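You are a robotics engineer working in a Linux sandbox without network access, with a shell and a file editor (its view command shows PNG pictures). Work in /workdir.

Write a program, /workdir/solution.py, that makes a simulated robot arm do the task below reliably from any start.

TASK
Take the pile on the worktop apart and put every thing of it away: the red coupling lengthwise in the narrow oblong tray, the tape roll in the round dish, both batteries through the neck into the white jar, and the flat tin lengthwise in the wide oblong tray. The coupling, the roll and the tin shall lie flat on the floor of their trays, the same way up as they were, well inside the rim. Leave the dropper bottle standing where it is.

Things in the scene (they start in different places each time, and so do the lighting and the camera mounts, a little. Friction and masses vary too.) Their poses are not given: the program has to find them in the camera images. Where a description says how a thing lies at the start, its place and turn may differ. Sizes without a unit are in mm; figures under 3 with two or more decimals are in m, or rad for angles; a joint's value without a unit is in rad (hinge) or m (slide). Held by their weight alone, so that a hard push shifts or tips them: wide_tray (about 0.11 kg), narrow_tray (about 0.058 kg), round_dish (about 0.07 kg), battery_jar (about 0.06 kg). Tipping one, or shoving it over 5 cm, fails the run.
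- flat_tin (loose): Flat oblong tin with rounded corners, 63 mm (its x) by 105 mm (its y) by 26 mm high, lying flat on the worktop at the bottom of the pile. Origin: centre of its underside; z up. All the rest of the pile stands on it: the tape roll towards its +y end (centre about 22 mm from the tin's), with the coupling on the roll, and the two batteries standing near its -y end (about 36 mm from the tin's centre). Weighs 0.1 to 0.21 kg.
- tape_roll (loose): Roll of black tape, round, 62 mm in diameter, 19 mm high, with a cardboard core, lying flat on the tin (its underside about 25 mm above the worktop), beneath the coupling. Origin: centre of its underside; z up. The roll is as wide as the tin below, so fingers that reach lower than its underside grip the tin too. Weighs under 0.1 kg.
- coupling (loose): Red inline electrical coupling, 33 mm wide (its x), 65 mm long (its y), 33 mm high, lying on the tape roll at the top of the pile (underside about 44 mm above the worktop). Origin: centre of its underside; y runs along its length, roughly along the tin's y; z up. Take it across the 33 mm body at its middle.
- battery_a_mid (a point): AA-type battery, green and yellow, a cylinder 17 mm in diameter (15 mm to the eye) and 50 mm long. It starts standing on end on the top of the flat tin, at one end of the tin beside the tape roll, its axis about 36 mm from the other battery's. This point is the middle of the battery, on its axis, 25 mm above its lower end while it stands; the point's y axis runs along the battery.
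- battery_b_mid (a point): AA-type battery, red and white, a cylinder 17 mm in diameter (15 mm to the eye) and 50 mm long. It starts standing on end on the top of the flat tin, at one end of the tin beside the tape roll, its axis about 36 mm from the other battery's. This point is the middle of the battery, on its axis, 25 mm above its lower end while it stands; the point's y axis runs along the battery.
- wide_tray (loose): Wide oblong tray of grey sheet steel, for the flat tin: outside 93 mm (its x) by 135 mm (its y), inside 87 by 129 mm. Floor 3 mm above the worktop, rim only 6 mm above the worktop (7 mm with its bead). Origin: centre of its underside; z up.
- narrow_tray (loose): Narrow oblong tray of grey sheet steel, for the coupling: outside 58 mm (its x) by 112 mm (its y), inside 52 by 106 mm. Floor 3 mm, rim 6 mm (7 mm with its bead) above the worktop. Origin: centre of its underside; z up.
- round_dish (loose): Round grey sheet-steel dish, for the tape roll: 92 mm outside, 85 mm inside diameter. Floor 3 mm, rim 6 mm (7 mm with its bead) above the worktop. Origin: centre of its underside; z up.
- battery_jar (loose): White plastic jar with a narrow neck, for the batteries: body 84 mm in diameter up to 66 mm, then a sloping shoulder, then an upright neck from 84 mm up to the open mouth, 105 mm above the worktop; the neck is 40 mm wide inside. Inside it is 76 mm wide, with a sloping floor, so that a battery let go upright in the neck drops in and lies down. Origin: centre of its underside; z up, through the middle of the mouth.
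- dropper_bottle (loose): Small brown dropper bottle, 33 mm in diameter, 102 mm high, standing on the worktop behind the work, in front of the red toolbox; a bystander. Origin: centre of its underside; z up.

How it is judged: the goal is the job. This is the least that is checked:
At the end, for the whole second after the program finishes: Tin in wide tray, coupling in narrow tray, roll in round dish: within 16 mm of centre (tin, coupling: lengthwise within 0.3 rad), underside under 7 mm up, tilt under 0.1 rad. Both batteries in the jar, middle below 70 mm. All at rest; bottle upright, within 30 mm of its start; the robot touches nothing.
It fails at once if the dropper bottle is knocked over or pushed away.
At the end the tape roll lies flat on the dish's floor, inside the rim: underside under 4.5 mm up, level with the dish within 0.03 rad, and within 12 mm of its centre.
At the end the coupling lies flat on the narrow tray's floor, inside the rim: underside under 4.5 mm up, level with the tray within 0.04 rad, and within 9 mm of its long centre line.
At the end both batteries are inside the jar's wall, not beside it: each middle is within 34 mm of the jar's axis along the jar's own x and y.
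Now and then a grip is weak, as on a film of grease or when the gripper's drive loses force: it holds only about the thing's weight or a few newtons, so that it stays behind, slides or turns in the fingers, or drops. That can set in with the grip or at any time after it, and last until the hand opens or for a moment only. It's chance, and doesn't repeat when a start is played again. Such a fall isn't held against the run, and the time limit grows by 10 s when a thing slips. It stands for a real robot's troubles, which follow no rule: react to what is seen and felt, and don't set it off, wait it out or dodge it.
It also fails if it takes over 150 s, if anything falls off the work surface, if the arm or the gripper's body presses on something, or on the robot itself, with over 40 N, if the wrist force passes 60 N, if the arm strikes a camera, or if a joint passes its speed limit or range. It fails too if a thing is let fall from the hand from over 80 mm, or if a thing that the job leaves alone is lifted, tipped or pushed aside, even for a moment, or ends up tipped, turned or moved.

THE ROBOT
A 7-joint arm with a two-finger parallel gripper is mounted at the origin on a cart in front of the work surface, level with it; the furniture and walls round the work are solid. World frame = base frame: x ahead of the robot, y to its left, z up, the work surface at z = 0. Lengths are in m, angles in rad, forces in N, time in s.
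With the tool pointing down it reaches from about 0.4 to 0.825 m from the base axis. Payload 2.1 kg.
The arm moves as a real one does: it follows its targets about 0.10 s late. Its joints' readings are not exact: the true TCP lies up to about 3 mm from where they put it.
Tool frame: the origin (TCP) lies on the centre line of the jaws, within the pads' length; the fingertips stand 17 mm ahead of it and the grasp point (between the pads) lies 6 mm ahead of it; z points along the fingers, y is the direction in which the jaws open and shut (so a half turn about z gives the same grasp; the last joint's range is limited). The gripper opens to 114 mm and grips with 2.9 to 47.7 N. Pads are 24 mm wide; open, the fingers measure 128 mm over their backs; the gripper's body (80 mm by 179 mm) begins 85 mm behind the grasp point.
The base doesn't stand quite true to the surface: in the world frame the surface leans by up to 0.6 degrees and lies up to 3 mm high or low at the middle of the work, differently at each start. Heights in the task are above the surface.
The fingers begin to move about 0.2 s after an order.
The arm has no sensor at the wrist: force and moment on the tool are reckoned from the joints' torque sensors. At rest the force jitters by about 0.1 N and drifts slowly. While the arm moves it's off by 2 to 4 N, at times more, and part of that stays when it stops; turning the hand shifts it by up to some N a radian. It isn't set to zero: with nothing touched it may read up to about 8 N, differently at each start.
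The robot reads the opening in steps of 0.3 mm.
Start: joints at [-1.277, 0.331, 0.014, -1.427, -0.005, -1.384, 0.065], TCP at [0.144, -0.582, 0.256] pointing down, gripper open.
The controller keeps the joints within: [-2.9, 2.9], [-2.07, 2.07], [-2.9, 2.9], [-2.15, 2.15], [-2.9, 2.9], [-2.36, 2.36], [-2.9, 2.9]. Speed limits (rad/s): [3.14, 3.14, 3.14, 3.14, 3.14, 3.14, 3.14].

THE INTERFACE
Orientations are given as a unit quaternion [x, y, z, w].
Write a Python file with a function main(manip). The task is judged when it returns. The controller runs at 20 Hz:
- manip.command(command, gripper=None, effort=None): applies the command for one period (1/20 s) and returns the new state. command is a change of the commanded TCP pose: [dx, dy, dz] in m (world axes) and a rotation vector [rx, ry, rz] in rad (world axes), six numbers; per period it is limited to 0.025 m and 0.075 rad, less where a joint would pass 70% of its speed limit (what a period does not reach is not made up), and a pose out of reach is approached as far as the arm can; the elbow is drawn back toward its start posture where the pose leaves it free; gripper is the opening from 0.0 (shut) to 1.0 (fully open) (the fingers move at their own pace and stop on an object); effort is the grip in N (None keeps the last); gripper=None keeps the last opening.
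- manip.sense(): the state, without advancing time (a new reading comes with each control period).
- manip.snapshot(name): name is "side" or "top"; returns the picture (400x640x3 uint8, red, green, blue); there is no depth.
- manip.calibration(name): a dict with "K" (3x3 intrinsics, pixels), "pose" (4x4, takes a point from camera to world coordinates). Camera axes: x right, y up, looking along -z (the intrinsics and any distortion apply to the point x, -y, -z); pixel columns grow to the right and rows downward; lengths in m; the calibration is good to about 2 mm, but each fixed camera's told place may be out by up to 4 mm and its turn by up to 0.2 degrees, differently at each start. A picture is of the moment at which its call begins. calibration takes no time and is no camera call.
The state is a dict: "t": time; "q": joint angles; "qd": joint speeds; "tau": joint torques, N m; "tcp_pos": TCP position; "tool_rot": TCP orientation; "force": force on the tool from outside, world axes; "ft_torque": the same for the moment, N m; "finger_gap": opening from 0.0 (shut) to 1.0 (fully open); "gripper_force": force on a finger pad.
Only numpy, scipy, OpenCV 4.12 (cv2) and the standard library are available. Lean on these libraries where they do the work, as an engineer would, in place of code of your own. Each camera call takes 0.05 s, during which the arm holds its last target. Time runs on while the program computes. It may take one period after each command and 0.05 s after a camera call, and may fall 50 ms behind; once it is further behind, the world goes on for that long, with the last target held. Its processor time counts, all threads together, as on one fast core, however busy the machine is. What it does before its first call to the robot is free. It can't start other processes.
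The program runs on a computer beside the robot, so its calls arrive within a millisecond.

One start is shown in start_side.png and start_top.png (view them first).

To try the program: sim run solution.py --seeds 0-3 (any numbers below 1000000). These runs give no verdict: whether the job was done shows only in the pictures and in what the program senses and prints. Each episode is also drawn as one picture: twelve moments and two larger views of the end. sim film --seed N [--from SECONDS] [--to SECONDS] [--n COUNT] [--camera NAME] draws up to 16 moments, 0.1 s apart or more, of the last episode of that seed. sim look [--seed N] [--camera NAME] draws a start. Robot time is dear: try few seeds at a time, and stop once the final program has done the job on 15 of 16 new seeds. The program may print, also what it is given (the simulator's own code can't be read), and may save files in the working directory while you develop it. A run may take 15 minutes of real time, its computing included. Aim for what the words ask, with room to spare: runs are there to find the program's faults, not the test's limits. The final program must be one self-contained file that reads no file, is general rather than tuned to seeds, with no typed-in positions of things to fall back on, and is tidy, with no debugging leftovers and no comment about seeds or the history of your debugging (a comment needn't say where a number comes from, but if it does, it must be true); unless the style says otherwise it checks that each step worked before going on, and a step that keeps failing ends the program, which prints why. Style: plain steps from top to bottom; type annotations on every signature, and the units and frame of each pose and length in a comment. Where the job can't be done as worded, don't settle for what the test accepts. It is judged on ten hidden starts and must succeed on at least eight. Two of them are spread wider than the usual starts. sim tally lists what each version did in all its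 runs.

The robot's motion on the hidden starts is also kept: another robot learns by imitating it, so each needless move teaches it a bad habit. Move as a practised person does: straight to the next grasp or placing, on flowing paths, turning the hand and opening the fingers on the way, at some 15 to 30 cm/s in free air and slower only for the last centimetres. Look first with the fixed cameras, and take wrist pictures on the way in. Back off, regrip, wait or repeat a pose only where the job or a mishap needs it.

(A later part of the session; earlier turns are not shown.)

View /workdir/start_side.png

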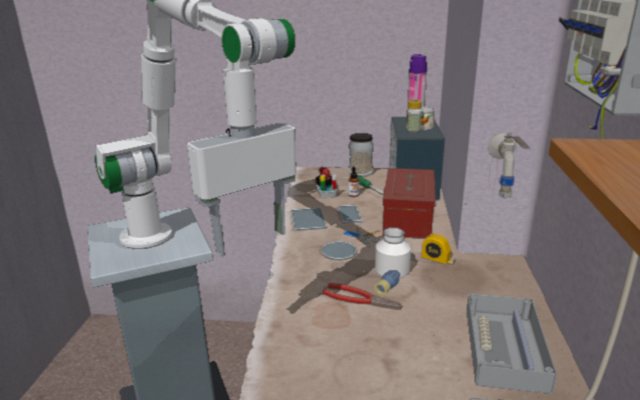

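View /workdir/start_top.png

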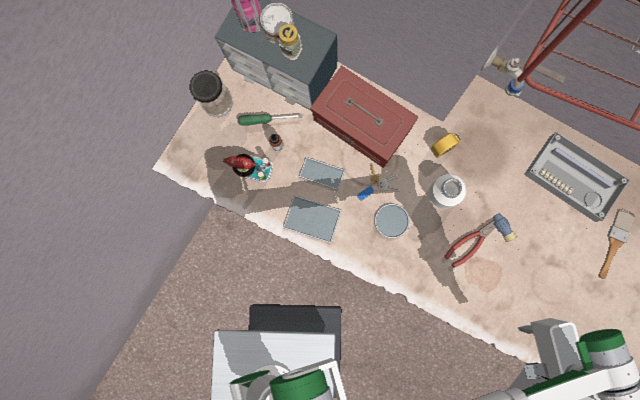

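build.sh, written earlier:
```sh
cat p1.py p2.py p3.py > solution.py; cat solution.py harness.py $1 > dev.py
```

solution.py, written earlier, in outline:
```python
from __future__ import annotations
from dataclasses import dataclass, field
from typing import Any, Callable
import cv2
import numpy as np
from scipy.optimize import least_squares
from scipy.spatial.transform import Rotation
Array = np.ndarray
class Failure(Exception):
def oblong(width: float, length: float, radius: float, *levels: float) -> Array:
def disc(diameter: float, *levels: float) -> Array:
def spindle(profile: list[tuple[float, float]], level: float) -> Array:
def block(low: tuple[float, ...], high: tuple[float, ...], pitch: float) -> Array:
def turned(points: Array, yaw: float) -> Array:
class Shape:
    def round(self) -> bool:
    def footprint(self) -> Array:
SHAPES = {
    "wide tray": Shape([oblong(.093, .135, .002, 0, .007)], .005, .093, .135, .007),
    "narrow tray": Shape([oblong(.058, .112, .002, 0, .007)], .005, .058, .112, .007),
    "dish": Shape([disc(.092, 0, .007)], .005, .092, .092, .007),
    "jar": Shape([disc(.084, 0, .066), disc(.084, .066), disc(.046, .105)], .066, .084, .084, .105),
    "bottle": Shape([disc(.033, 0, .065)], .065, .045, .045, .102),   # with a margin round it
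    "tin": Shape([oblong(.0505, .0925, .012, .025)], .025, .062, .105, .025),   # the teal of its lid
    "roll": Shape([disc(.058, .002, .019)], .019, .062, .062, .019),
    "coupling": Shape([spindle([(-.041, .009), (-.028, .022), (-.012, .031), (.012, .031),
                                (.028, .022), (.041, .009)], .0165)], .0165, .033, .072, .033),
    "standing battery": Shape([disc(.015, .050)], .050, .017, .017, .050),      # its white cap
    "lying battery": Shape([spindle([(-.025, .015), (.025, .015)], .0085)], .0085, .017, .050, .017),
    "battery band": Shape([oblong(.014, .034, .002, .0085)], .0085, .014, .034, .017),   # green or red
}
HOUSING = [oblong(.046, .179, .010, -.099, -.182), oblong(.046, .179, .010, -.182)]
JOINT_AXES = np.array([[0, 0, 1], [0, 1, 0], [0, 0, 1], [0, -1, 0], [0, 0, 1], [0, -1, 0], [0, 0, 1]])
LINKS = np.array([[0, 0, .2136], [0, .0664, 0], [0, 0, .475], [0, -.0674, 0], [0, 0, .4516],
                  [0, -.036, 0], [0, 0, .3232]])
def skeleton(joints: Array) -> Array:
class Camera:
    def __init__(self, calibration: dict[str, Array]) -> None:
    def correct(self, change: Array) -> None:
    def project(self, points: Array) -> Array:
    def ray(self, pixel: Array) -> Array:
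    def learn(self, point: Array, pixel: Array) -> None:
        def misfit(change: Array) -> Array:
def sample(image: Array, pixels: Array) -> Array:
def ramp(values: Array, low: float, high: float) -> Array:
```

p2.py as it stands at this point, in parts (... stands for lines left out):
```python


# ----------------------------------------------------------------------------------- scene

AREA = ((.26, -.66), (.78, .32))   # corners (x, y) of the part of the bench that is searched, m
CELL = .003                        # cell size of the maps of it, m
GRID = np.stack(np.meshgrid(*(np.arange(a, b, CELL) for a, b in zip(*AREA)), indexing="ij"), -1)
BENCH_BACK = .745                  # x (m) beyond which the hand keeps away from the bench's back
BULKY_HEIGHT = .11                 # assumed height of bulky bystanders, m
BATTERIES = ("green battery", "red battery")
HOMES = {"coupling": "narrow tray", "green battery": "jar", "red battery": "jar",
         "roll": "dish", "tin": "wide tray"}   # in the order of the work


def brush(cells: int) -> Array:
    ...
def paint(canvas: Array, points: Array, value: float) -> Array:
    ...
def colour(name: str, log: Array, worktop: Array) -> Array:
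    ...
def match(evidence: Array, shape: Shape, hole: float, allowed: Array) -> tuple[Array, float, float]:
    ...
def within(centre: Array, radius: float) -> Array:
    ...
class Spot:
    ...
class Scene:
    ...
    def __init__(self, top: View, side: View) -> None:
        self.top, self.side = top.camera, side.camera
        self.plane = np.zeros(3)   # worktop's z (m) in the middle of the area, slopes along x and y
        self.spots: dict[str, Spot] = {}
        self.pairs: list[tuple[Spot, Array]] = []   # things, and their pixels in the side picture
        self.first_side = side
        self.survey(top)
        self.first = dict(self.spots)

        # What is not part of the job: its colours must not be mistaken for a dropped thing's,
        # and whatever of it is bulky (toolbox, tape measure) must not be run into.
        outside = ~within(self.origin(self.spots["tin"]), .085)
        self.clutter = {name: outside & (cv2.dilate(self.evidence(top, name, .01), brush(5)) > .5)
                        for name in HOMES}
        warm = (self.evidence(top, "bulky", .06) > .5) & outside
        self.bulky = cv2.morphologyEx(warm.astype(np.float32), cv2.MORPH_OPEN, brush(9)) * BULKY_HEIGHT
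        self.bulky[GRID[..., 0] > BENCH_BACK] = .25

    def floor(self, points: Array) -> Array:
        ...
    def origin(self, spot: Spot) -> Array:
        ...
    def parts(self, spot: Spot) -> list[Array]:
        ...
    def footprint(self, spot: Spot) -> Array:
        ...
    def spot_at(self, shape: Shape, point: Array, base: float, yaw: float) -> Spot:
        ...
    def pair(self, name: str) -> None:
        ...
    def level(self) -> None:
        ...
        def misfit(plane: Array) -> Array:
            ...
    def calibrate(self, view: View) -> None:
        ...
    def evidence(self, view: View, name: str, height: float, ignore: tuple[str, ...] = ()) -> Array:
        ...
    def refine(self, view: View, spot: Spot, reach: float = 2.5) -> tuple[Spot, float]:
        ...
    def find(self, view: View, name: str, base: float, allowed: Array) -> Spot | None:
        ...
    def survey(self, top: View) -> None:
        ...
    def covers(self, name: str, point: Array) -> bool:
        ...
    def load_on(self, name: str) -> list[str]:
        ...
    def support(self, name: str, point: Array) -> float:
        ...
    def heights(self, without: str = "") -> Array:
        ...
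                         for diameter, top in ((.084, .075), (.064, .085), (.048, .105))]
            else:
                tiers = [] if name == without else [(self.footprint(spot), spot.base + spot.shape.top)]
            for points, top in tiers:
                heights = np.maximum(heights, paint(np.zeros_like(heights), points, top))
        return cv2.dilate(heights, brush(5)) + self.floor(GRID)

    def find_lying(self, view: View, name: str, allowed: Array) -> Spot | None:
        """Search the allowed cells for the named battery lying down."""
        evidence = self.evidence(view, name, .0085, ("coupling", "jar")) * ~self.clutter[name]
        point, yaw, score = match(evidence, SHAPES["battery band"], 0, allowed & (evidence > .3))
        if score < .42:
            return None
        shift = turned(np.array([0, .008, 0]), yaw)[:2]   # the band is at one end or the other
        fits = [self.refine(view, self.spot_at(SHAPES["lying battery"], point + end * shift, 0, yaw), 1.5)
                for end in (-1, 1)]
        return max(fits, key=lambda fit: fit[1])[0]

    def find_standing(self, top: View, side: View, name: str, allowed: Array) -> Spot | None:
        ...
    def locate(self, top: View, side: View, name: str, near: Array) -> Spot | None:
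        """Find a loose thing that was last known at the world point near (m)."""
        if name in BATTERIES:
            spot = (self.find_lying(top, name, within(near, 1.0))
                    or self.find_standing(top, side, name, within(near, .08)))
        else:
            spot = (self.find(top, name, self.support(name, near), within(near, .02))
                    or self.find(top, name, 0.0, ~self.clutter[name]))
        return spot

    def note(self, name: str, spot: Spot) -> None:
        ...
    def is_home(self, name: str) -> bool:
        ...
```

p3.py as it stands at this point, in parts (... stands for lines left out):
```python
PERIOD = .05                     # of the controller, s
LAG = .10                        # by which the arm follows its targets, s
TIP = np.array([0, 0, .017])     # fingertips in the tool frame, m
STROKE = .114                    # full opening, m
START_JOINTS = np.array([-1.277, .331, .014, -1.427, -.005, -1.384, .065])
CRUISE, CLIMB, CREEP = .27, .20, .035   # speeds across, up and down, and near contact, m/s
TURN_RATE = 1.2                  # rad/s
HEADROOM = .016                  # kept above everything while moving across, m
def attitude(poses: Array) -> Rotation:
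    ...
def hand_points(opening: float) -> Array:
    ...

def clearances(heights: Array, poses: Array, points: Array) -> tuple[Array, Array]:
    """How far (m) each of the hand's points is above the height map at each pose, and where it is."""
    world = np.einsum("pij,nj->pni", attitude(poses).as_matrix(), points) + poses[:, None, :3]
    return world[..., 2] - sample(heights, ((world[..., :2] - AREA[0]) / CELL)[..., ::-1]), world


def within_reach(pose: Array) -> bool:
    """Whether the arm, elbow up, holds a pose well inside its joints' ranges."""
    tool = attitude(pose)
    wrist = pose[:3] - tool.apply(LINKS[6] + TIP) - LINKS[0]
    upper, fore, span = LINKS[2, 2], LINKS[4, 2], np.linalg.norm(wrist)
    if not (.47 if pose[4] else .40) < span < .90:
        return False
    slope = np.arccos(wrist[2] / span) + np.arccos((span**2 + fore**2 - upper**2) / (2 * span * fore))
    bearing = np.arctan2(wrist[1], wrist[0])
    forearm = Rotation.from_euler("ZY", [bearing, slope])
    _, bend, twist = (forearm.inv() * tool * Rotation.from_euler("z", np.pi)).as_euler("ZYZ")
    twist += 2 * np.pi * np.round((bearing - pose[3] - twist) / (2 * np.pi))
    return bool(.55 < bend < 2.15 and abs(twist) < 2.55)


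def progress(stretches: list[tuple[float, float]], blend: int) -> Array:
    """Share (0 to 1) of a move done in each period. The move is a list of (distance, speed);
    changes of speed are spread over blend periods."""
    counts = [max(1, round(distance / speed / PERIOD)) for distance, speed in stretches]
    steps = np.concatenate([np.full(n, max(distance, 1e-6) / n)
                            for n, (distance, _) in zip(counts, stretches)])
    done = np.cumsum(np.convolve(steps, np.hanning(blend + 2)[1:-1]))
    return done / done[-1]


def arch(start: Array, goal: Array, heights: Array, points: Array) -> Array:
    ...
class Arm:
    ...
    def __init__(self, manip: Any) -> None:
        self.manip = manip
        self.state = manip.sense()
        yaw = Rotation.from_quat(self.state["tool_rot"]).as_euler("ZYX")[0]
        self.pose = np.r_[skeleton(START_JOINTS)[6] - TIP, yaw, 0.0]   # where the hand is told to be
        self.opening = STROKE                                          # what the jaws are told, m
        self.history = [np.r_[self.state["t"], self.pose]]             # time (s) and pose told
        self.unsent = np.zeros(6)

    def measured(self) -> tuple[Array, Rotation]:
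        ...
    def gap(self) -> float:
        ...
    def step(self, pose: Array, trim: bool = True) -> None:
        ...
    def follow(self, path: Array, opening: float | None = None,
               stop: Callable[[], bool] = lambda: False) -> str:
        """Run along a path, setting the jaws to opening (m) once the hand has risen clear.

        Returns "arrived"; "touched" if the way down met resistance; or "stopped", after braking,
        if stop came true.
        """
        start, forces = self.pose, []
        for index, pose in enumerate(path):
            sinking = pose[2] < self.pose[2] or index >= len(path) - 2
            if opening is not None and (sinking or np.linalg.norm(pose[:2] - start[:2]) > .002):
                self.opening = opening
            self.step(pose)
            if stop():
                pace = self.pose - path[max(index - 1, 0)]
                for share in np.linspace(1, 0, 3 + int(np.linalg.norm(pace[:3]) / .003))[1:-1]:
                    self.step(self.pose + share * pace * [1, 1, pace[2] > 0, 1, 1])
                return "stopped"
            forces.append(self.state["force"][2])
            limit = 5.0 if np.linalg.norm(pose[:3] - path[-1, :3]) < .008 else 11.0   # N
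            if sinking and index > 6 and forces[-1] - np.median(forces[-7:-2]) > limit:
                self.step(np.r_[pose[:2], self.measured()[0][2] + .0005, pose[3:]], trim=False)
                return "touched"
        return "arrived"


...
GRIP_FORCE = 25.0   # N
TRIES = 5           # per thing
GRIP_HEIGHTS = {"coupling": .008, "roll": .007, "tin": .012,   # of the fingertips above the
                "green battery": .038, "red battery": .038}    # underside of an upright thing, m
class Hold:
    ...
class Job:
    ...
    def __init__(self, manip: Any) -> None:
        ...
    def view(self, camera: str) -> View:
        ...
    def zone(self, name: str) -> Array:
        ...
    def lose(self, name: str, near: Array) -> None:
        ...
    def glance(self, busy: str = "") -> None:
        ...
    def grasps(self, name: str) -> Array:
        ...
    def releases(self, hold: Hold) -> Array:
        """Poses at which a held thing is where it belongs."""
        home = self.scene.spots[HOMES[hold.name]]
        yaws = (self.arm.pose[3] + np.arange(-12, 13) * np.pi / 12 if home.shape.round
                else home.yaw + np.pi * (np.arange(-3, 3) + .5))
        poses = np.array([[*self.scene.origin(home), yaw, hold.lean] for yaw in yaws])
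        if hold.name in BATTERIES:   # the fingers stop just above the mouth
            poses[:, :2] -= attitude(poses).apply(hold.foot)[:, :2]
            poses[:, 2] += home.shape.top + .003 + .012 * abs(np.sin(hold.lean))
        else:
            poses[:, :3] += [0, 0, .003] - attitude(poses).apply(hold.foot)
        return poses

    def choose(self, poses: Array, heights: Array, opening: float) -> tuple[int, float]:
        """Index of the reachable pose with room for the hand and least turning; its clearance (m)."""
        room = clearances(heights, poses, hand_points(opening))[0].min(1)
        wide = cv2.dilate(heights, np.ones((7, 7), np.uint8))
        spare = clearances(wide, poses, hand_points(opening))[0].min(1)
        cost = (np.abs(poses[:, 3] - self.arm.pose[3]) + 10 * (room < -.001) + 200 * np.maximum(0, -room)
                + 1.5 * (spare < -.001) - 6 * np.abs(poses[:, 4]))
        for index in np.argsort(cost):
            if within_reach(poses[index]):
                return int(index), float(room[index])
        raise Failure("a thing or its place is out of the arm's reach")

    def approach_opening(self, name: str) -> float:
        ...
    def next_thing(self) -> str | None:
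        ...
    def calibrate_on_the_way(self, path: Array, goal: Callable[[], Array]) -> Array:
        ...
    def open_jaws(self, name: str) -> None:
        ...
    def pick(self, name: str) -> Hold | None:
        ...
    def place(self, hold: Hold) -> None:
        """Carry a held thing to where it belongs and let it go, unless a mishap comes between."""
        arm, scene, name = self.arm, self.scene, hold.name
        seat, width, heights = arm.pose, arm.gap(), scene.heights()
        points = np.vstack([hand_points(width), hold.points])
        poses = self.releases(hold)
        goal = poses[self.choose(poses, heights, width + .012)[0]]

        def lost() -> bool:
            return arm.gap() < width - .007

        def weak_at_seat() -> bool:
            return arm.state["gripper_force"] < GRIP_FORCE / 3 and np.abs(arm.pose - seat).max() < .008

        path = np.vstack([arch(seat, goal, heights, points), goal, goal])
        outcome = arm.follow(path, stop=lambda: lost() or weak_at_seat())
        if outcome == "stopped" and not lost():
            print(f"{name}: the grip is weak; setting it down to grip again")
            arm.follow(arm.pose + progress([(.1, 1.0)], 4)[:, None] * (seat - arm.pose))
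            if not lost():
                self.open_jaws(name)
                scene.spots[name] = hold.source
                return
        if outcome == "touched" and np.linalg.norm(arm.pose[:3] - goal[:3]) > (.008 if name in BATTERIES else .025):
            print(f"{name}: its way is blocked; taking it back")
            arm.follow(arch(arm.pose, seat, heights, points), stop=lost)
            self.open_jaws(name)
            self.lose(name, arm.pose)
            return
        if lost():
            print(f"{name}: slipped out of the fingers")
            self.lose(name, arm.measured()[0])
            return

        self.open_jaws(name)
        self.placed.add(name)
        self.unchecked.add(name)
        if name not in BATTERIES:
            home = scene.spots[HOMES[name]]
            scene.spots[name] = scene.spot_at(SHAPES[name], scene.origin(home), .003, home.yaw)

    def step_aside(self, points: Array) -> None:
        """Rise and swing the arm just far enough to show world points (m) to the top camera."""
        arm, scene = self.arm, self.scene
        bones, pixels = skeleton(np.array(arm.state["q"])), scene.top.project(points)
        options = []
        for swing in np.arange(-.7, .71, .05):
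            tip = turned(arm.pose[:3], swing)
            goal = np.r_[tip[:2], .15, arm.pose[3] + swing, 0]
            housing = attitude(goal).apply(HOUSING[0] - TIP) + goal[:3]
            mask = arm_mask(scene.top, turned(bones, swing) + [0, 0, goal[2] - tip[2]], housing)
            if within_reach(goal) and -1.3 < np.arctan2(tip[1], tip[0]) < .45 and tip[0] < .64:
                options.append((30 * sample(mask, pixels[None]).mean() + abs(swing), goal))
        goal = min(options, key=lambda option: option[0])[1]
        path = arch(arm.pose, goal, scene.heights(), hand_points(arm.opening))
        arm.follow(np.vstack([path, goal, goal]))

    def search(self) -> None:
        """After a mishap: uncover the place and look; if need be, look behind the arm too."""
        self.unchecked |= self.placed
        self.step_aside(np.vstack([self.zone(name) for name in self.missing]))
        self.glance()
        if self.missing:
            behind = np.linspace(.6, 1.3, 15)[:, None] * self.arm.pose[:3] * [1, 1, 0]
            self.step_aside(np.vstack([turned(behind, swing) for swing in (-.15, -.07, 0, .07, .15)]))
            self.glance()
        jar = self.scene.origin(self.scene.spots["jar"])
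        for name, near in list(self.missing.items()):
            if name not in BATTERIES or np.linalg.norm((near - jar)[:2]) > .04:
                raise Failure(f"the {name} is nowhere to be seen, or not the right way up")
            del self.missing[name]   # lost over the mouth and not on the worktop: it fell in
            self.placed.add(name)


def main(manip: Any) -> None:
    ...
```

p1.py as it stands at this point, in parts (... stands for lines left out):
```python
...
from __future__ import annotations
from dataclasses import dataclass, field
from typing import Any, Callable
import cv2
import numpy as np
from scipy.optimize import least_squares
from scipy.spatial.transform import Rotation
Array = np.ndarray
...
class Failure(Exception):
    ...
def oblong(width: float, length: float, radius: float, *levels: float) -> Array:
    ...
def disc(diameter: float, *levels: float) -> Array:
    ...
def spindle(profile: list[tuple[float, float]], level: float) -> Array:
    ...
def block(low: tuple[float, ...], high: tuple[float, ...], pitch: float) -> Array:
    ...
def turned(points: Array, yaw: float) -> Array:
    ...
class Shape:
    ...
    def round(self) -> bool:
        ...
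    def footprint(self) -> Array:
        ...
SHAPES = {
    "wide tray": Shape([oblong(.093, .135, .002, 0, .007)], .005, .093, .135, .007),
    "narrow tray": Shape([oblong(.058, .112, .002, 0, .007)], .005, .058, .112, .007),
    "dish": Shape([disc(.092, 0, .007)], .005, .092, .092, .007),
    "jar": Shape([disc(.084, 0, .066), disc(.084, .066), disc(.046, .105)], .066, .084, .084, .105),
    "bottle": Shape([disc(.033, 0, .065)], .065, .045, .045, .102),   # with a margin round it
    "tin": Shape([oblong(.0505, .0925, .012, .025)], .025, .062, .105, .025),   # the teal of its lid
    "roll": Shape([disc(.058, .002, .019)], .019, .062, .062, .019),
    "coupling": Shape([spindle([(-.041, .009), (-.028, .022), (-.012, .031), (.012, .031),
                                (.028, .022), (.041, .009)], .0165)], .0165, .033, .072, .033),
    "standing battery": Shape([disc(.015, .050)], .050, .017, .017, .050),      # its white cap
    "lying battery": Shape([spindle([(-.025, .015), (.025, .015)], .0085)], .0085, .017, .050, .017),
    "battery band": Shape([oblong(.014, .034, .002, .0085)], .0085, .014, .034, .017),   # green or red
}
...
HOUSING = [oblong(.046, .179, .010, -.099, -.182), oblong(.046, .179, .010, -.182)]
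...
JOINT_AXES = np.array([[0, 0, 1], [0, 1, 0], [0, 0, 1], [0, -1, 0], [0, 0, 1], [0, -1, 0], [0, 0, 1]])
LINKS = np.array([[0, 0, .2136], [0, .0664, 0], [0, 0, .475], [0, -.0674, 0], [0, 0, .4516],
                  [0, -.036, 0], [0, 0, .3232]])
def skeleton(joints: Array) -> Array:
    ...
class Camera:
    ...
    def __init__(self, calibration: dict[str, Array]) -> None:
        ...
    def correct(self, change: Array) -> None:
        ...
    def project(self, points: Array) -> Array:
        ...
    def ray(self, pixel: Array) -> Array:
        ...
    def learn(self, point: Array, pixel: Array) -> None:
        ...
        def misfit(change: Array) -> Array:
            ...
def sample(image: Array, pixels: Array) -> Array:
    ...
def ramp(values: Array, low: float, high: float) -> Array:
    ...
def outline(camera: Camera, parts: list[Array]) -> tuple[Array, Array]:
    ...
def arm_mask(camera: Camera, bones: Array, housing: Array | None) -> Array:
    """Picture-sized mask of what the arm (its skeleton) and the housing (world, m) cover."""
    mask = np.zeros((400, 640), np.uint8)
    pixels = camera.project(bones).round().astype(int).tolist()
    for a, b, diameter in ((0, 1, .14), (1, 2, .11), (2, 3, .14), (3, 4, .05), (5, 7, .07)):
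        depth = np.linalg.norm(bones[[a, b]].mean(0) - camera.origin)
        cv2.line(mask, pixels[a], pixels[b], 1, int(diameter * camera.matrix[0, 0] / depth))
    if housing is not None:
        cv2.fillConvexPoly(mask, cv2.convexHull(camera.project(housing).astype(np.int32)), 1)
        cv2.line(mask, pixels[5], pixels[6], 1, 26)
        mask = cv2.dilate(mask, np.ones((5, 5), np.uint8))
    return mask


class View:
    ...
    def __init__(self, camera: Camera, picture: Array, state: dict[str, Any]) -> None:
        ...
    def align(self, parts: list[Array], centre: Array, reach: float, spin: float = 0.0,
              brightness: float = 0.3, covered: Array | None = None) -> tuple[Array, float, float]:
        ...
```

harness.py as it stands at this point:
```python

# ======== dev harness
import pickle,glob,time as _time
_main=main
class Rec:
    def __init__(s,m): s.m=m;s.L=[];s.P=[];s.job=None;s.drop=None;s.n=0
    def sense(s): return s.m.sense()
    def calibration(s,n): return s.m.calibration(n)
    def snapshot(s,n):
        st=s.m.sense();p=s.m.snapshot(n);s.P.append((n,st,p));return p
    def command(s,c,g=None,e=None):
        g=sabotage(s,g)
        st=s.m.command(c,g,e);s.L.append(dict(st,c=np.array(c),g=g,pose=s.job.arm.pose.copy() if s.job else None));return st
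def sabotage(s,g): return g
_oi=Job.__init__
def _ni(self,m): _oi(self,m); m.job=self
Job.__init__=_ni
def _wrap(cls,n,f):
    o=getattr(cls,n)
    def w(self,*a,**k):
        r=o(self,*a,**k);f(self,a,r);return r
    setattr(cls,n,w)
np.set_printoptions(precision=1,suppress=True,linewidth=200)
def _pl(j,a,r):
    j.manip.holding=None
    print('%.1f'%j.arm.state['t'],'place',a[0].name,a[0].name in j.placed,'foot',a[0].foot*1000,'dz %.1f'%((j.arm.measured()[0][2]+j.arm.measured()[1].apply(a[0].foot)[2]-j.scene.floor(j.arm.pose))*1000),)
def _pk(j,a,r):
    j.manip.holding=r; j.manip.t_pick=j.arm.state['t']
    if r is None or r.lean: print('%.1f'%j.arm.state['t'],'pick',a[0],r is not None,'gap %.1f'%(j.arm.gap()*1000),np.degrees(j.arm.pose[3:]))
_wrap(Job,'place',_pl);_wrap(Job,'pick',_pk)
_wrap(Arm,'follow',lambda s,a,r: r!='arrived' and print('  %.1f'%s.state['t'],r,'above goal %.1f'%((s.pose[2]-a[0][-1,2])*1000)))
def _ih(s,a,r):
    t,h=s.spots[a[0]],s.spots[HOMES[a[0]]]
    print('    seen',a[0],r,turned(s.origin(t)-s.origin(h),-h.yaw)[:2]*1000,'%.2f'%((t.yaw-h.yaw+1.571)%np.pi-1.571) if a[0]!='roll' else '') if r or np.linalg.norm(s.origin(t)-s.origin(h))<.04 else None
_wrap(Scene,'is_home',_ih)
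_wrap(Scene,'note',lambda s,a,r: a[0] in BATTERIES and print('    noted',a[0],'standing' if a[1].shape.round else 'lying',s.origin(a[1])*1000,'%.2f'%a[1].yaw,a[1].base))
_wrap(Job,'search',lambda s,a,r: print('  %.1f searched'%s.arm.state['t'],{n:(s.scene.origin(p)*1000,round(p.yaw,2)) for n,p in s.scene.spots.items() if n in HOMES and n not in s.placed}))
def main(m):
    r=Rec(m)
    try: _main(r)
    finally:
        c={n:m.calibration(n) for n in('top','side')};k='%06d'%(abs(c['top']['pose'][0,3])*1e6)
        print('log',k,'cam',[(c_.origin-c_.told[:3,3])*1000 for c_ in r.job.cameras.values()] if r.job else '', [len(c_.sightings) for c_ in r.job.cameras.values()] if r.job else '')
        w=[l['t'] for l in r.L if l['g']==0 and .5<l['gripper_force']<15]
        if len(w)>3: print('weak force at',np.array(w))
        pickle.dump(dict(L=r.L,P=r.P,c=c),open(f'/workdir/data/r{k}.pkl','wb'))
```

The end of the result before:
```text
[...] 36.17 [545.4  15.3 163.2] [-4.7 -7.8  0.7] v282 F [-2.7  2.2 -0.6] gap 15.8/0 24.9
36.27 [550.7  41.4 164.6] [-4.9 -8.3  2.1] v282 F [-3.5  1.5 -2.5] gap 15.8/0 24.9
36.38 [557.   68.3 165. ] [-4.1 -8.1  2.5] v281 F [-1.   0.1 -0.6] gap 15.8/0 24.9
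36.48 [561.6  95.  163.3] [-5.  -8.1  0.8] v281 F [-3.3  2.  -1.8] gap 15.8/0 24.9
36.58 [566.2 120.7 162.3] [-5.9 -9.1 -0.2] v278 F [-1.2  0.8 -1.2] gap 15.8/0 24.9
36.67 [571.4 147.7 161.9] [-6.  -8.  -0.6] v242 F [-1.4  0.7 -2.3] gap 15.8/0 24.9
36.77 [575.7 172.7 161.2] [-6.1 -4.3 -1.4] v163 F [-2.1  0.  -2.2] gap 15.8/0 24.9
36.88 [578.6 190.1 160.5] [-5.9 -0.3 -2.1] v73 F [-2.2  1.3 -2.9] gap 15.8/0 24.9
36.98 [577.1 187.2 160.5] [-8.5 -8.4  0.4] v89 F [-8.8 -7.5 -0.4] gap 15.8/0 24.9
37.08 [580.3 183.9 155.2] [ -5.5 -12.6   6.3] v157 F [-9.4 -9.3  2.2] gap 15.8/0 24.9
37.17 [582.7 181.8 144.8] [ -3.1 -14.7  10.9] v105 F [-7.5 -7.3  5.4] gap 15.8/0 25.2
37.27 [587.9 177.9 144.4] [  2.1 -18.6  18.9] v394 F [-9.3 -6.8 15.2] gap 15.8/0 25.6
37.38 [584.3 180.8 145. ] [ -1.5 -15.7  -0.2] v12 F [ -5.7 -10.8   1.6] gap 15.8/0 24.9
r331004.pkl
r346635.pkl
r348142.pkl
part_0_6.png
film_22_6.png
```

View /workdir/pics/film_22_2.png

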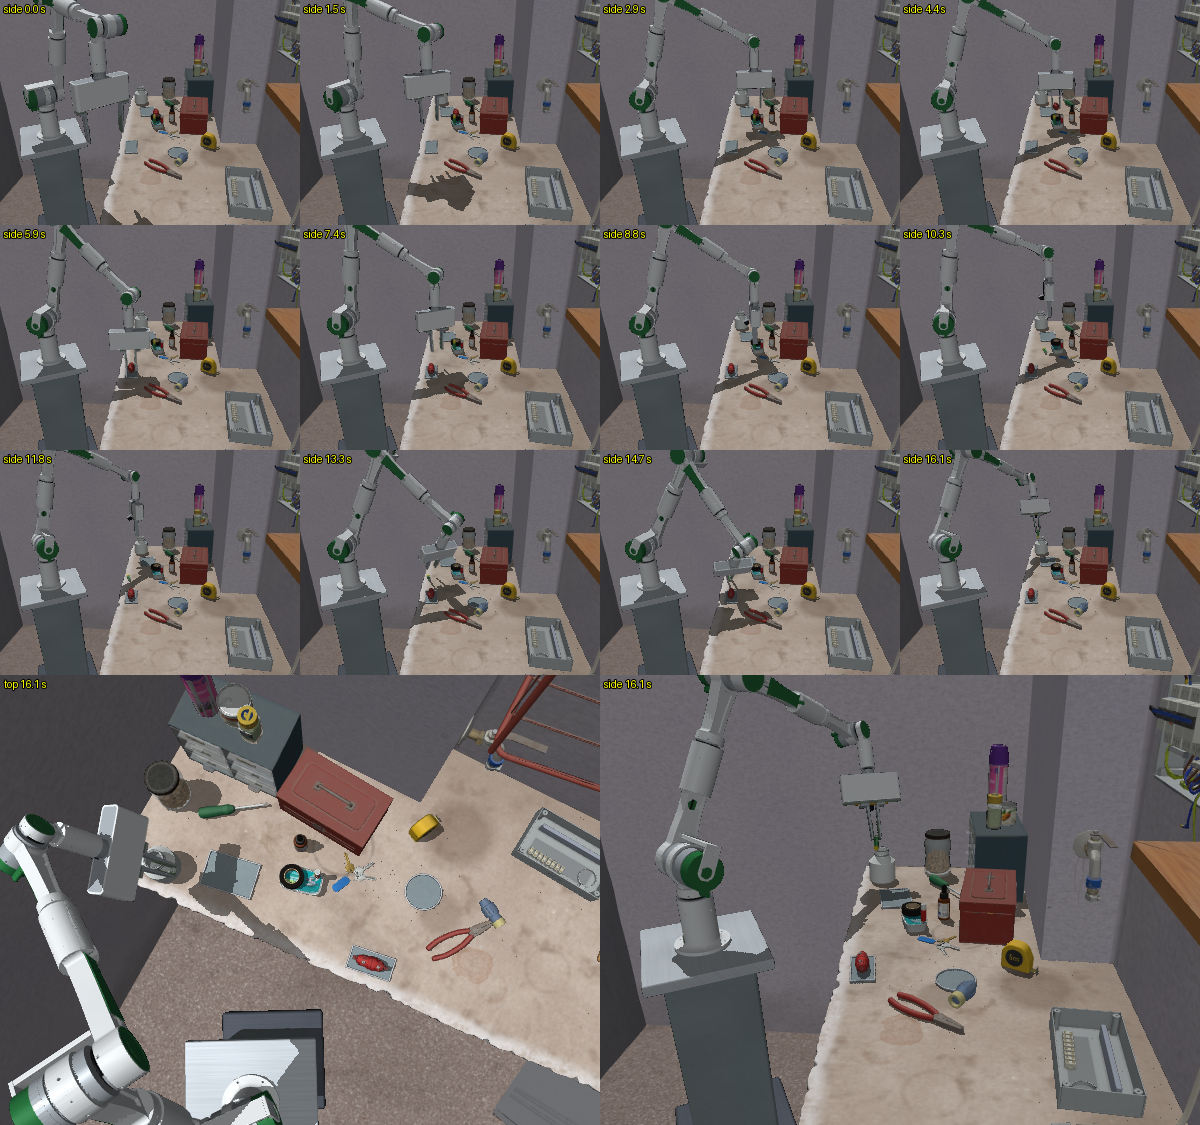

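```bash
cd /workdir; sim film --seed 5 --from 15.4 --to 18.4 --n 6 --camera top;  sim film --seed 5 --from 30 --to 52 --n 12 --camera top; ls -t pics | head -2
```

```text
picture: /workdir/pics/part_1_5.png
picture: /workdir/pics/part_2_5.png
part_2_5.png
part_1_5.png
```

View /workdir/pics/part_1_5.png

View /workdir/pics/part_2_5.png

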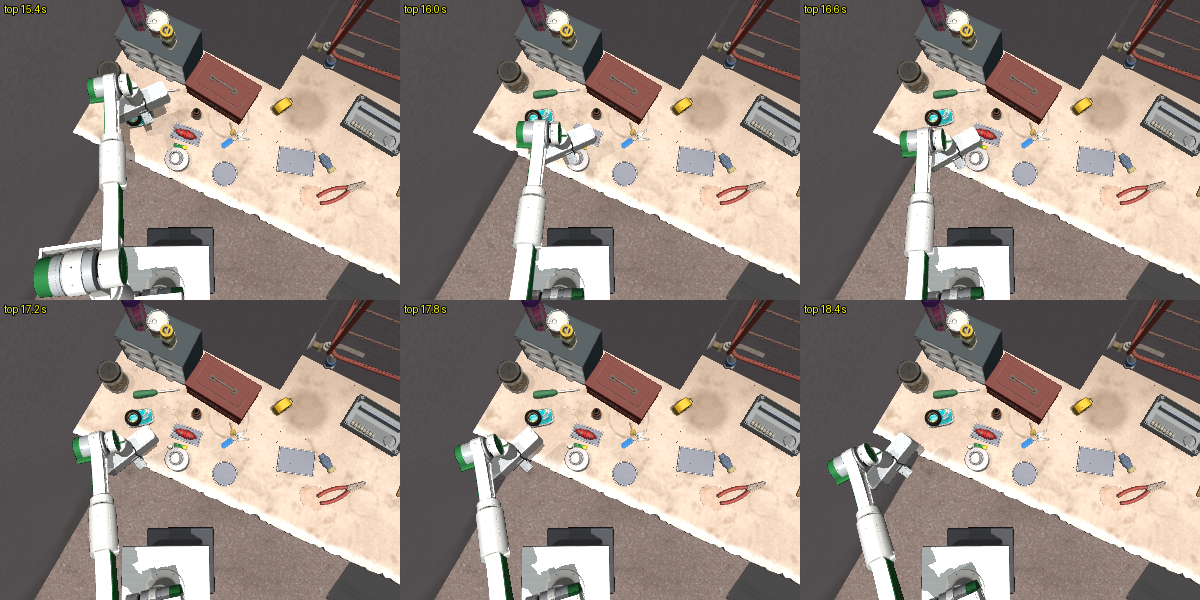

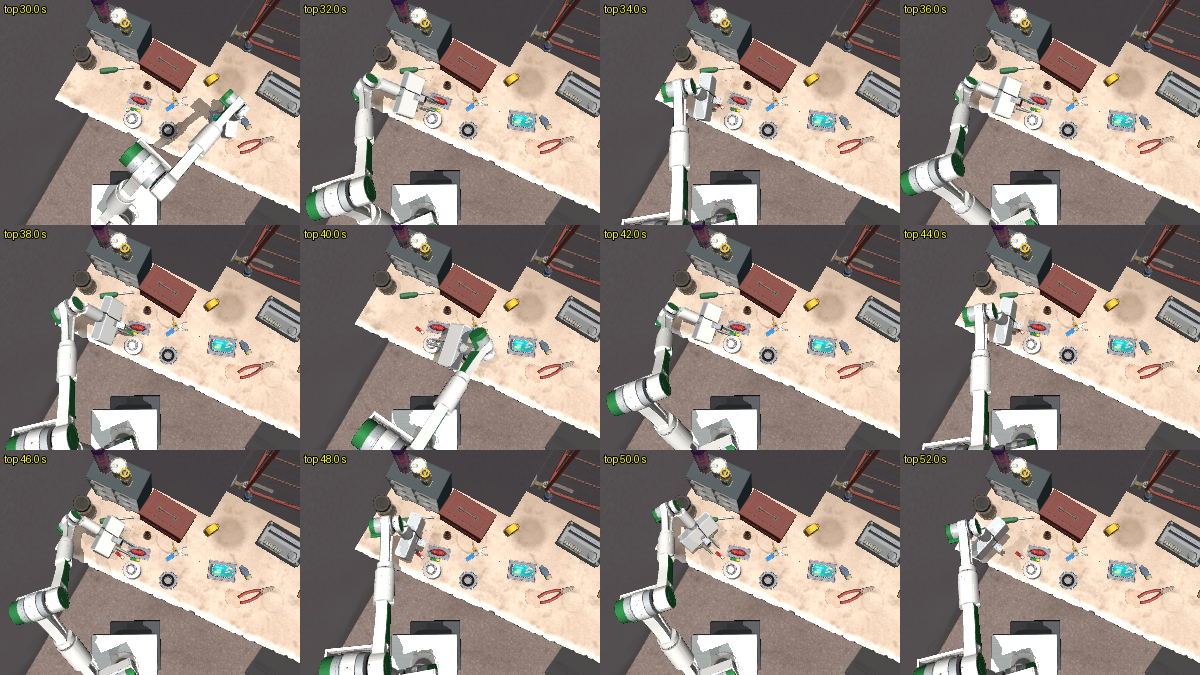

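```bash
cd /workdir; python3 - <<'E'
s=open('p2.py').read()
s=s.replace("(.78, .32))","(.78, .35))")
s=s.replace("BULKY_HEIGHT = ","LEFT = np.array([.5, .866])        # world direction (x, y) towards the wall at the bench's left end\nLEFT_WALL = .60                    # its distance from the base, less a margin, m\nBULKY_HEIGHT = ")
s=s.replace("self.bulky[GRID[..., 0] > BENCH_BACK] = .25","self.bulky[(GRID[..., 0] > BENCH_BACK) | (GRID @ LEFT > LEFT_WALL)] = .25")
s=s.replace('''    def find_lying(self, view: View, name: str, allowed: Array) -> Spot | None:
        """Search the allowed cells for the named battery lying down."""''','''    def find_lying(self, view: View, name: str, allowed: Array, share: float = .42) -> Spot | None:
        """Search the allowed cells for the named battery lying down, with at least a share of its
        coloured band in sight."""''').replace("if score < .42:","if score < share:")
s=s.replace('''within(near, .08)))
''','''within(near, .08))
                    or self.find_lying(top, name, within(self.origin(self.spots["jar"]), .09), .15))
''')
open('p2.py','w').write(s)
s=open('p3.py').read()
a=s.index('def within_reach');b=s.index('def progress')
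s=s[:a]+'''def wrist_at(poses: Array) -> Array:
    """World position (m) of the wrist's centre at one pose or several."""
    return poses[..., :3] - attitude(poses).apply(LINKS[6] + TIP)


def joints_at(pose: Array) -> Array:
    """About the joint angles (rad) at which the arm, elbow up, holds a pose."""
    wrist = wrist_at(pose) - LINKS[0]
    upper, fore = LINKS[2, 2], LINKS[4, 2]
    span = min(np.linalg.norm(wrist), upper + fore - 1e-6)
    sight = np.arctan2(np.hypot(*wrist[:2]), wrist[2])
    shoulder = sight - np.arccos((span**2 + upper**2 - fore**2) / (2 * span * upper))
    slope = sight + np.arccos((span**2 + fore**2 - upper**2) / (2 * span * fore))
    bearing = np.arctan2(wrist[1], wrist[0]) - LINKS[:, 1].sum() / np.hypot(*wrist[:2])
    forearm = Rotation.from_euler("ZY", [bearing, slope])
    roll, bend, twist = (forearm.inv() * attitude(pose) * Rotation.from_euler("z", np.pi)).as_euler("ZYZ")
    twist += 2 * np.pi * np.round((bearing - pose[3] - twist) / (2 * np.pi))
    return np.array([bearing, shoulder, 0, shoulder - slope, roll, -bend, twist])


def within_reach(start: Array, goal: Array) -> bool:
    """Whether the arm holds goal well inside its joints' ranges, and on the way there from start
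    a leaning hand does not bring the wrist near the wall or the back of the bench."""
    elbow, _, bend, twist = np.abs(joints_at(goal)[3:])
    way = np.linspace(start, goal, 9)[1:]
    wrists = wrist_at(way)
    return bool(.45 < elbow < (2.08 if goal[4] else 2.3) and .55 < bend < 2.15 and twist < 2.55
                and np.all(wrists[:, :2] @ LEFT < np.maximum(LEFT_WALL - .12, way[:, :2] @ LEFT + .02))
                and np.all(wrists[:, 0] < np.maximum(BENCH_BACK - .04, way[:, 0] + .02)))


'''+s[b:]
s=s.replace("if within_reach(poses[index]):","if within_reach(self.arm.pose, poses[index]):")
s=s.replace("yaws = (self.arm.pose[3] + np.arange(-12, 13) * np.pi / 12 if home","yaws = (self.arm.pose[3] + np.arange(-18, 19) * np.pi / 12 if home")
a=s.index('        bones, pixels = skeleton');b=s.index('        path = arch(arm.pose, goal, scene.heights(), hand_points(arm.opening))')
s=s[:a]+'''        pixels, options = scene.top.project(points), []
        for swing in np.linspace(-.7, .7, 21):
            goal = np.r_[turned(arm.pose[:3], swing)[:2], .15, arm.pose[3] + swing, 0]
            goal[:2] *= np.clip(np.hypot(*goal[:2]), .45, .62) / np.hypot(*goal[:2])
            housing = attitude(goal).apply(HOUSING[0] - TIP) + goal[:3]
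            hidden = sample(arm_mask(scene.top, skeleton(joints_at(goal)), housing), pixels[None]).mean()
            if goal[:2] @ LEFT < LEFT_WALL - .16:
                options.append((30 * hidden + abs(swing), goal))
        goal = min(options, key=lambda option: option[0])[1]
'''+s[b:]
# drop location, and a battery that cannot be found
s=s.replace('''            self.lose(name, arm.measured()[0])''','''            self.lose(name, arm.stopped_at)''')
s=s.replace("            if stop():\n","            if stop():\n                self.stopped_at = self.measured()[0]\n").replace("        self.unsent = np.zeros(6)\n","        self.unsent = np.zeros(6)                                      # of the last move; m, rad\n        self.stopped_at = self.pose[:3]                                # when last told to stop\n")
s=s.replace('''            if name not in BATTERIES or np.linalg.norm((near - jar)[:2]) > .04:
                raise Failure(f"the {name} is nowhere to be seen, or not the right way up")
            del self.missing[name]   # lost over the mouth and not on the worktop: it fell in
            self.placed.add(name)
''','''            if name not in BATTERIES or np.linalg.norm((near - jar)[:2]) > .05:
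                raise Failure(f"the {name} is nowhere to be seen, or not the right way up")
            print(f"{name}: lost over the jar and not on the worktop, so it has fallen in")
            del self.missing[name]
            self.placed.add(name)
''')
s=s.replace('''        if lost():
            print(f"{name}: slipped out''','''        if lost():
            print(f"{name}: slipped out''')
open('p3.py','w').write(s)
s=open('p1.py').read()
s=s.replace('''        cv2.line(mask, pixels[5], pixels[6], 1, 26)''','''        cv2.line(mask, pixels[5], pixels[6], 1, 30)''')
open('p1.py','w').write(s)
s=open('harness.py').read()
s=s.replace("def main(m):","""def _save(r):
    c={n:r.m.calibration(n) for n in('top','side')};k='%06d'%(abs(c['top']['pose'][0,3])*1e6)
    pickle.dump(dict(L=r.L,P=r.P,c=c),open(f'/workdir/data/r{k}.pkl','wb'));return k
_wrap(Job,'search',lambda s,a,r: _save(s.manip))
def main(m):""")
s=s.replace("        if len(w)>3: print('weak force at',np.array(w))","        if len(w)>2: print('weak force at',np.array([t for i,t in enumerate(w) if i==0 or t-w[i-1]>.3]),len(w))")
open('harness.py','w').write(s)
E
sh build.sh s1.py; python3 - <<'E'
from solution import *
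import pickle
d=pickle.load(open('data/r331004.pkl','rb'));np.set_printoptions(precision=2,suppress=True,linewidth=200)
for l in d['L'][40::60]: print(l['q'],joints_at(l['pose']),(skeleton(joints_at(l['pose']))[6]-l['tcp_pos'])*1000)
E
sim run dev.py --seeds 2,5
```

```text
[-0.66  0.22  0.16 -1.97 -0.05 -0.95  0.61] [-0.52  0.26  0.   -1.94  0.   -0.94  0.57] [ 1.82  0.03 -7.87]
[ 0.08  0.36  0.11 -1.94 -0.05 -0.85  1.9 ] [ 0.17  0.38  0.   -1.92  0.   -0.84  1.86] [ 2.35  1.24 -1.18]
[-0.45  0.38 -0.2  -1.79  0.09 -0.98  1.8 ] [-0.61  0.35  0.   -1.82  0.   -0.97  1.87] [ 0.51 -2.05  0.2 ]
[-0.23  0.23 -0.05 -1.82  0.01 -1.09  1.92] [-0.3   0.23  0.   -1.82  0.   -1.09  1.91] [  0.24 -12.23  -1.34]
[-0.23  0.21  0.   -1.76 -0.01 -1.16  1.95] [-0.2   0.22  0.   -1.76  0.   -1.16  1.95] [ 4.72 13.03 -1.27]
[-0.43  0.33 -0.1  -1.94  0.04 -0.87  1.45] [-0.52  0.31  0.   -1.96  0.   -0.87  1.48] [ 1.11 -0.85 -0.35]
[-0.11  0.48  0.01 -1.77 -0.   -0.9   1.91] [-0.1   0.48  0.   -1.76  0.   -0.9   1.91] [1.67 0.43 0.14]
[-0.28  0.32  0.05 -1.7   0.05 -1.18  0.91] [-0.24  0.33  0.   -1.66  0.1  -1.22  0.9 ] [ 4.74 10.59  8.53]
[-0.46  0.65  0.31 -1.55  0.69 -1.52  0.89] [-0.24  0.67  0.   -1.56  0.81 -1.55  0.76] [-15.93   4.27 -20.14]
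[-0.53  0.38 -0.05 -1.81  0.02 -0.95  0.55] [-0.58  0.39  0.   -1.79 -0.   -0.95  0.59] [  3.99 -11.2   -1.93]
[-0.81  0.95  0.28 -1.09  0.1  -1.83  0.47] [-0.66  1.    0.   -1.06  0.27 -1.84  0.34] [ -1.9    8.75 -14.72]
[ 0.5   0.38  0.24 -1.76 -0.79 -1.28  2.11] [ 0.73  0.44  0.   -1.65 -0.73 -1.3   2.05] [ 9.48 20.26 21.77]
[-0.69  0.93  0.08 -1.08  0.24 -1.85  0.39] [-0.66  0.98  0.   -1.06  0.27 -1.85  0.34] [ -6.04  -4.76 -18.33]
[-0.75  0.85  0.16 -1.16  0.13 -1.76  0.39] [-0.66  0.91  0.   -1.11  0.23 -1.8   0.32] [  3.4    9.79 -11.79]
[ 0.36  0.25  0.2  -1.83 -0.6  -1.12  1.82] [ 0.56  0.3   0.   -1.75 -0.58 -1.15  1.8 ] [11.13 20.9  16.98]
[-0.53  0.71  0.   -1.26  0.25 -1.71  0.41] [-0.56  0.76  0.   -1.23  0.25 -1.73  0.39] [ -7.97 -14.99 -19.52]
[-0.72  0.59  0.05 -1.39  0.1  -1.49  0.36] [-0.68  0.64  0.   -1.35  0.14 -1.53  0.33] [  3.57   6.71 -11.54]
[ 0.06  0.18  0.16 -1.82 -0.23 -1.08  1.23] [ 0.24  0.21  0.   -1.78 -0.24 -1.07  1.25] [ 8.85 12.02  6.7 ]
[ 0.36  0.39  0.15 -1.54 -0.07 -1.21  1.33] [ 0.48  0.42  0.   -1.51 -0.   -1.22  1.28] [ 0.19  2.6  -0.86]
seed 2: ran (40.67 s, 0.32 s of it while the program computed)
  peaks (forces smoothed over 0.04 s; joint_speed as a share of its limit): {'wrist_N': 6.14, 'joint_speed': 0.49}
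  printed:
    6.4 place coupling True foot [-1.2 -0.   7. ] dz 2.4
        seen coupling True [ 1.1 -2.6] -0.01
      FORCED DROP green battery 9.7 [ 510.5 -162.    81.6]
      10.5 stopped above goal 50.4
    green battery: slipped out of the fingers
    10.5 place green battery False foot [ 1.6 -0.  37.4] dz 123.9
        noted green battery lying [450.4 -99.7  -1.3] 2.85 0.0
        seen coupling True [ 1.1 -2.7] -0.01
      11.4 searched {'roll': (array([ 544.5, -112.3,   23.9]), np.float64(0.0)), 'red battery': (array([ 546.6, -174.3,   23.4]), np.float64(0.0)), 'tin': (array([ 538. , -134.2,   -1.3]), np.float64(-0.27)), 'green battery': (array([450.4, -99.7,  -1.3]), np.float64(2.85))}
    14.2 pick green battery True gap 15.8 [73.6 45.8]
    17.1 place green battery True foot [-24.7  -0.   29.3] dz 78.1
      FORCED DROP red battery 20.0 [ 546.4 -171.8   80.2]
      20.8 stopped above goal 53.0
    red battery: slipped out of the fingers
    20.8 place red battery False foot [-0.4 -0.  38.7] dz 121.9
        noted red battery lying [ 586.1 -204.5   -1.6] 0.67 0.0
        seen coupling True [ 1.1 -2.3] -0.01
      21.6 searched {'roll': (array([ 543.6, -113.3,   23.9]), np.float64(0.0)), 'tin': (array([ 537.4, -134.4,   -1.2]), np.float64(-0.27)), 'red battery': (array([ 586.1, -204.5,   -1.6]), np.float64(0.67))}
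        noted red battery lying [ 586.1 -204.5   -1.6] 0.73 0.0
        noted red battery lying [ 586.5 -204.8   -1.7] 0.68 0.0
    26.3 place roll True foot [-0.1 -0.   6.9] dz 2.8
        seen roll True [-1.3  0.7] 
        noted red battery lying [ 573.3 -189.8   -1.6] 0.69 0.0
        noted red battery lying [ 586.1 -204.8   -1.7] 0.68 0.0
    31.0 place tin True foot [ 0.1 -0.  11.1] dz 3.0
    33.7 pick red battery True gap 16.4 [129.   17.2]
    37.1 place red battery True foot [-40.6  -0.    9.4] dz 79.2
        seen tin True [ 0.6 -1.1] 0.01
    Everything is put away.
    log 318938 cam [array([-0.9,  0.9, -1.2]), array([ 1.5, -1.8, -1.5])] [16, 16]
seed 5: ran (58.45 s, 1.05 s of it while the program computed)
  peaks (forces smoothed over 0.04 s; joint_speed as a share of its limit): {'wrist_N': 32.41, 'joint_speed': 0.52}
  printed:
    7.0 place coupling True foot [-0.9 -0.   8.3] dz 3.2
        seen coupling True [ 1.8 -1.3] -0.02
      FORCED DROP green battery 10.9 [581.1  31.8 132.6]
      11.6 stopped above goal 49.7
    green battery: slipped out of the fingers
    11.6 place green battery False foot [ 1.7 -0.  36.5] dz 123.5
        noted green battery lying [516.  -53.7   0. ] 2.91 0.0
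        seen coupling True [ 1.7 -1.3] -0.02
      12.8 searched {'roll': (array([622.6, 115.5,  26.2]), np.float64(0.0)), 'red battery': (array([649.2,  61.5,  25.9]), np.float64(0.0)), 'tin': (array([626.2,  93.7,   1.1]), np.float64(0.16)), 'green battery': (array([516. , -53.7,   0. ]), np.float64(2.91))}
        noted green battery lying [516. -55.  -0.] 2.91 0.0
      FORCED DROP red battery 15.7 [579.1  19.6 155.9]
      16.4 stopped above goal 50.8
    red battery: slipped out of the fingers
    16.4 place red battery False foot [ 1.1 -0.  37.7] dz 123.5
        noted red battery lying [521.1 -55.2   0. ] 0.18 0.0
        noted green battery lying [529.7 -59.6   0. ] 2.81 0.0
        seen coupling True [ 1.3 -1.2] -0.02
      17.5 searched {'roll': (array([622.5, 115.8,  26.1]), np.float64(0.0)), 'tin': (array([626.1,  94. ,   1. ]), np.float64(0.16)), 'green battery': (array([529.7, -59.6,   0. ]), np.float64(2.81)), 'red battery': (array([521.1, -55.2,   0. ]), np.float64(0.18))}
        noted red battery lying [520.8 -55.2  -0. ] 0.20 0.0
        noted green battery lying [527.7 -55.4  -0. ] 3.00 0.0
        noted red battery lying [521.1 -55.2   0.2] 0.18 0.0
        noted green battery lying [529.7 -59.6   0.1] 2.83 0.0
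    22.5 place roll True foot [ 0.7 -0.   6.8] dz 2.0
        seen roll True [-0.6  3.1] 
        noted red battery lying [521.1 -55.2   0.2] 0.18 0.0
        noted green battery lying [529.7 -59.6   0.1] 2.83 0.0
        noted red battery lying [521.1 -55.5   0.4] 0.18 0.0
        noted green battery lying [527.4 -57.7   0.4] 3.00 0.0
    28.9 place tin True foot [ 0.4 -0.  11.7] dz 1.6
      31.6 touched above goal 31.9
    red battery: the fingers met something on the way down
    31.6 pick red battery False gap 41.1 [100.4 -45.8]
        seen tin True [ 2.5 -2. ] 0.01
        seen roll True [-0.9  3.2] 
        noted red battery lying [521.1 -55.5   0.4] 0.18 0.0
        noted green battery lying [529.7 -60.    0.4] 2.81 0.0
        seen coupling True [ 2.7 -4.9] -0.06
      33.2 searched {'green battery': (array([529.7, -60. ,   0.4]), np.float64(2.81)), 'red battery': (array([521.1, -55.5,   0.4]), np.float64(0.18))}
      35.1 touched above goal 31.9
    green battery: the fingers met something on the way down
    35.1 pick green battery False gap 41.1 [71.  45.8]
        seen tin True [ 2.7 -2.1] 0.01
        seen roll True [-1.   3.4] 
        noted red battery lying [520.8 -55.5   0.4] 0.20 0.0
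        noted green battery lying [530.  -59.6   0.4] 2.83 0.0
        seen coupling True [ 0.9 -2.8] 0.09
      36.6 searched {'red battery': (array([520.8, -55.5,   0.4]), np.float64(0.2)), 'green battery': (array([530. , -59.6,   0.4]), np.float64(2.83))}
      38.2 touched above goal 32.1
    green battery: the fingers met something on the way down
    38.2 pick green battery False gap 41.1 [71.9 45.8]
        seen tin True [ 2.8 -1.8] 0.01
        seen roll True [-1.   3.2] 
        noted red battery lying [520.8 -55.8   0.4] 0.20 0.0
        noted green battery lying [530.  -59.4   0.4] 2.83 0.0
        seen coupling False [-0.7 -1.1] 0.21
      39.7 searched {'coupling': (array([562.5, -80.8,   3.3]), np.float64(3.0)), 'red battery': (array([520.8, -55.8,   0.4]), np.float64(0.2)), 'green battery': (array([530. , -59.4,   0.4]), np.float64(2.83))}
      41.1 touched above goal 4.5
    43.3 place coupling True foot [-3.3 -0.  10.4] dz 2.4
      45.0 touched above goal 31.7
    green battery: the fingers met something on the way down
    45.0 pick green battery False gap 41.1 [71.9 45.8]
        seen tin True [ 2.5 -2.2] 0.01
        seen roll True [-0.7  3.4] 
        noted red battery lying [522.2 -53.2   0.3] 0.19 0.0
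        noted green battery lying [530.  -55.3   0.3] 2.81 0.0
        seen coupling False [-3.6  9.7] 0.01
      46.5 searched {'red battery': (array([522.2, -53.2,   0.3]), np.float64(0.19)), 'coupling': (array([561.5, -91.8,   3.1]), np.float64(2.81)), 'green battery': (array([530. , -55.3,   0.3]), np.float64(2.81))}
    50.1 place coupling True foot [ 0.6 -0.   7.5] dz 2.8
      51.9 touched above goal 29.7
    green battery: the fingers met something on the way down
    51.9 pick green battery False gap 41.1 [71.  45.8]
        seen tin True [ 2.4 -2. ] 0.00
        seen roll True [-1.1  3.3] 
        noted red battery lying [513.5 -55.4   0.1] 2.76 0.0
        noted green battery lying [527.6 -56.    0.1] 2.82 0.0
        seen coupling False [-4.   9.3] -0.01
      53.5 searched {'red battery': (array([513.5, -55.4,   0.1]), np.float64(2.76)), 'coupling': (array([562. , -91.6,   3. ]), np.float64(2.78)), 'green battery': (array([527.6, -56. ,   0.1]), np.float64(2.82))}
    57.1 place coupling True foot [ 0.5 -0.   7.4] dz 2.7
    Stopped: no success with the green battery in 5 tries
    log 312692 cam [array([-0.2,  0.4,  4.1]), array([ 1.6,  0. , -1. ])] [22, 22]
    weak force at [41.2 55.5] 3
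seed 2 drawn, picture: /workdir/pics/film_24_2.png
seed 5 drawn, picture: /workdir/pics/film_24_5.png
2 run
```

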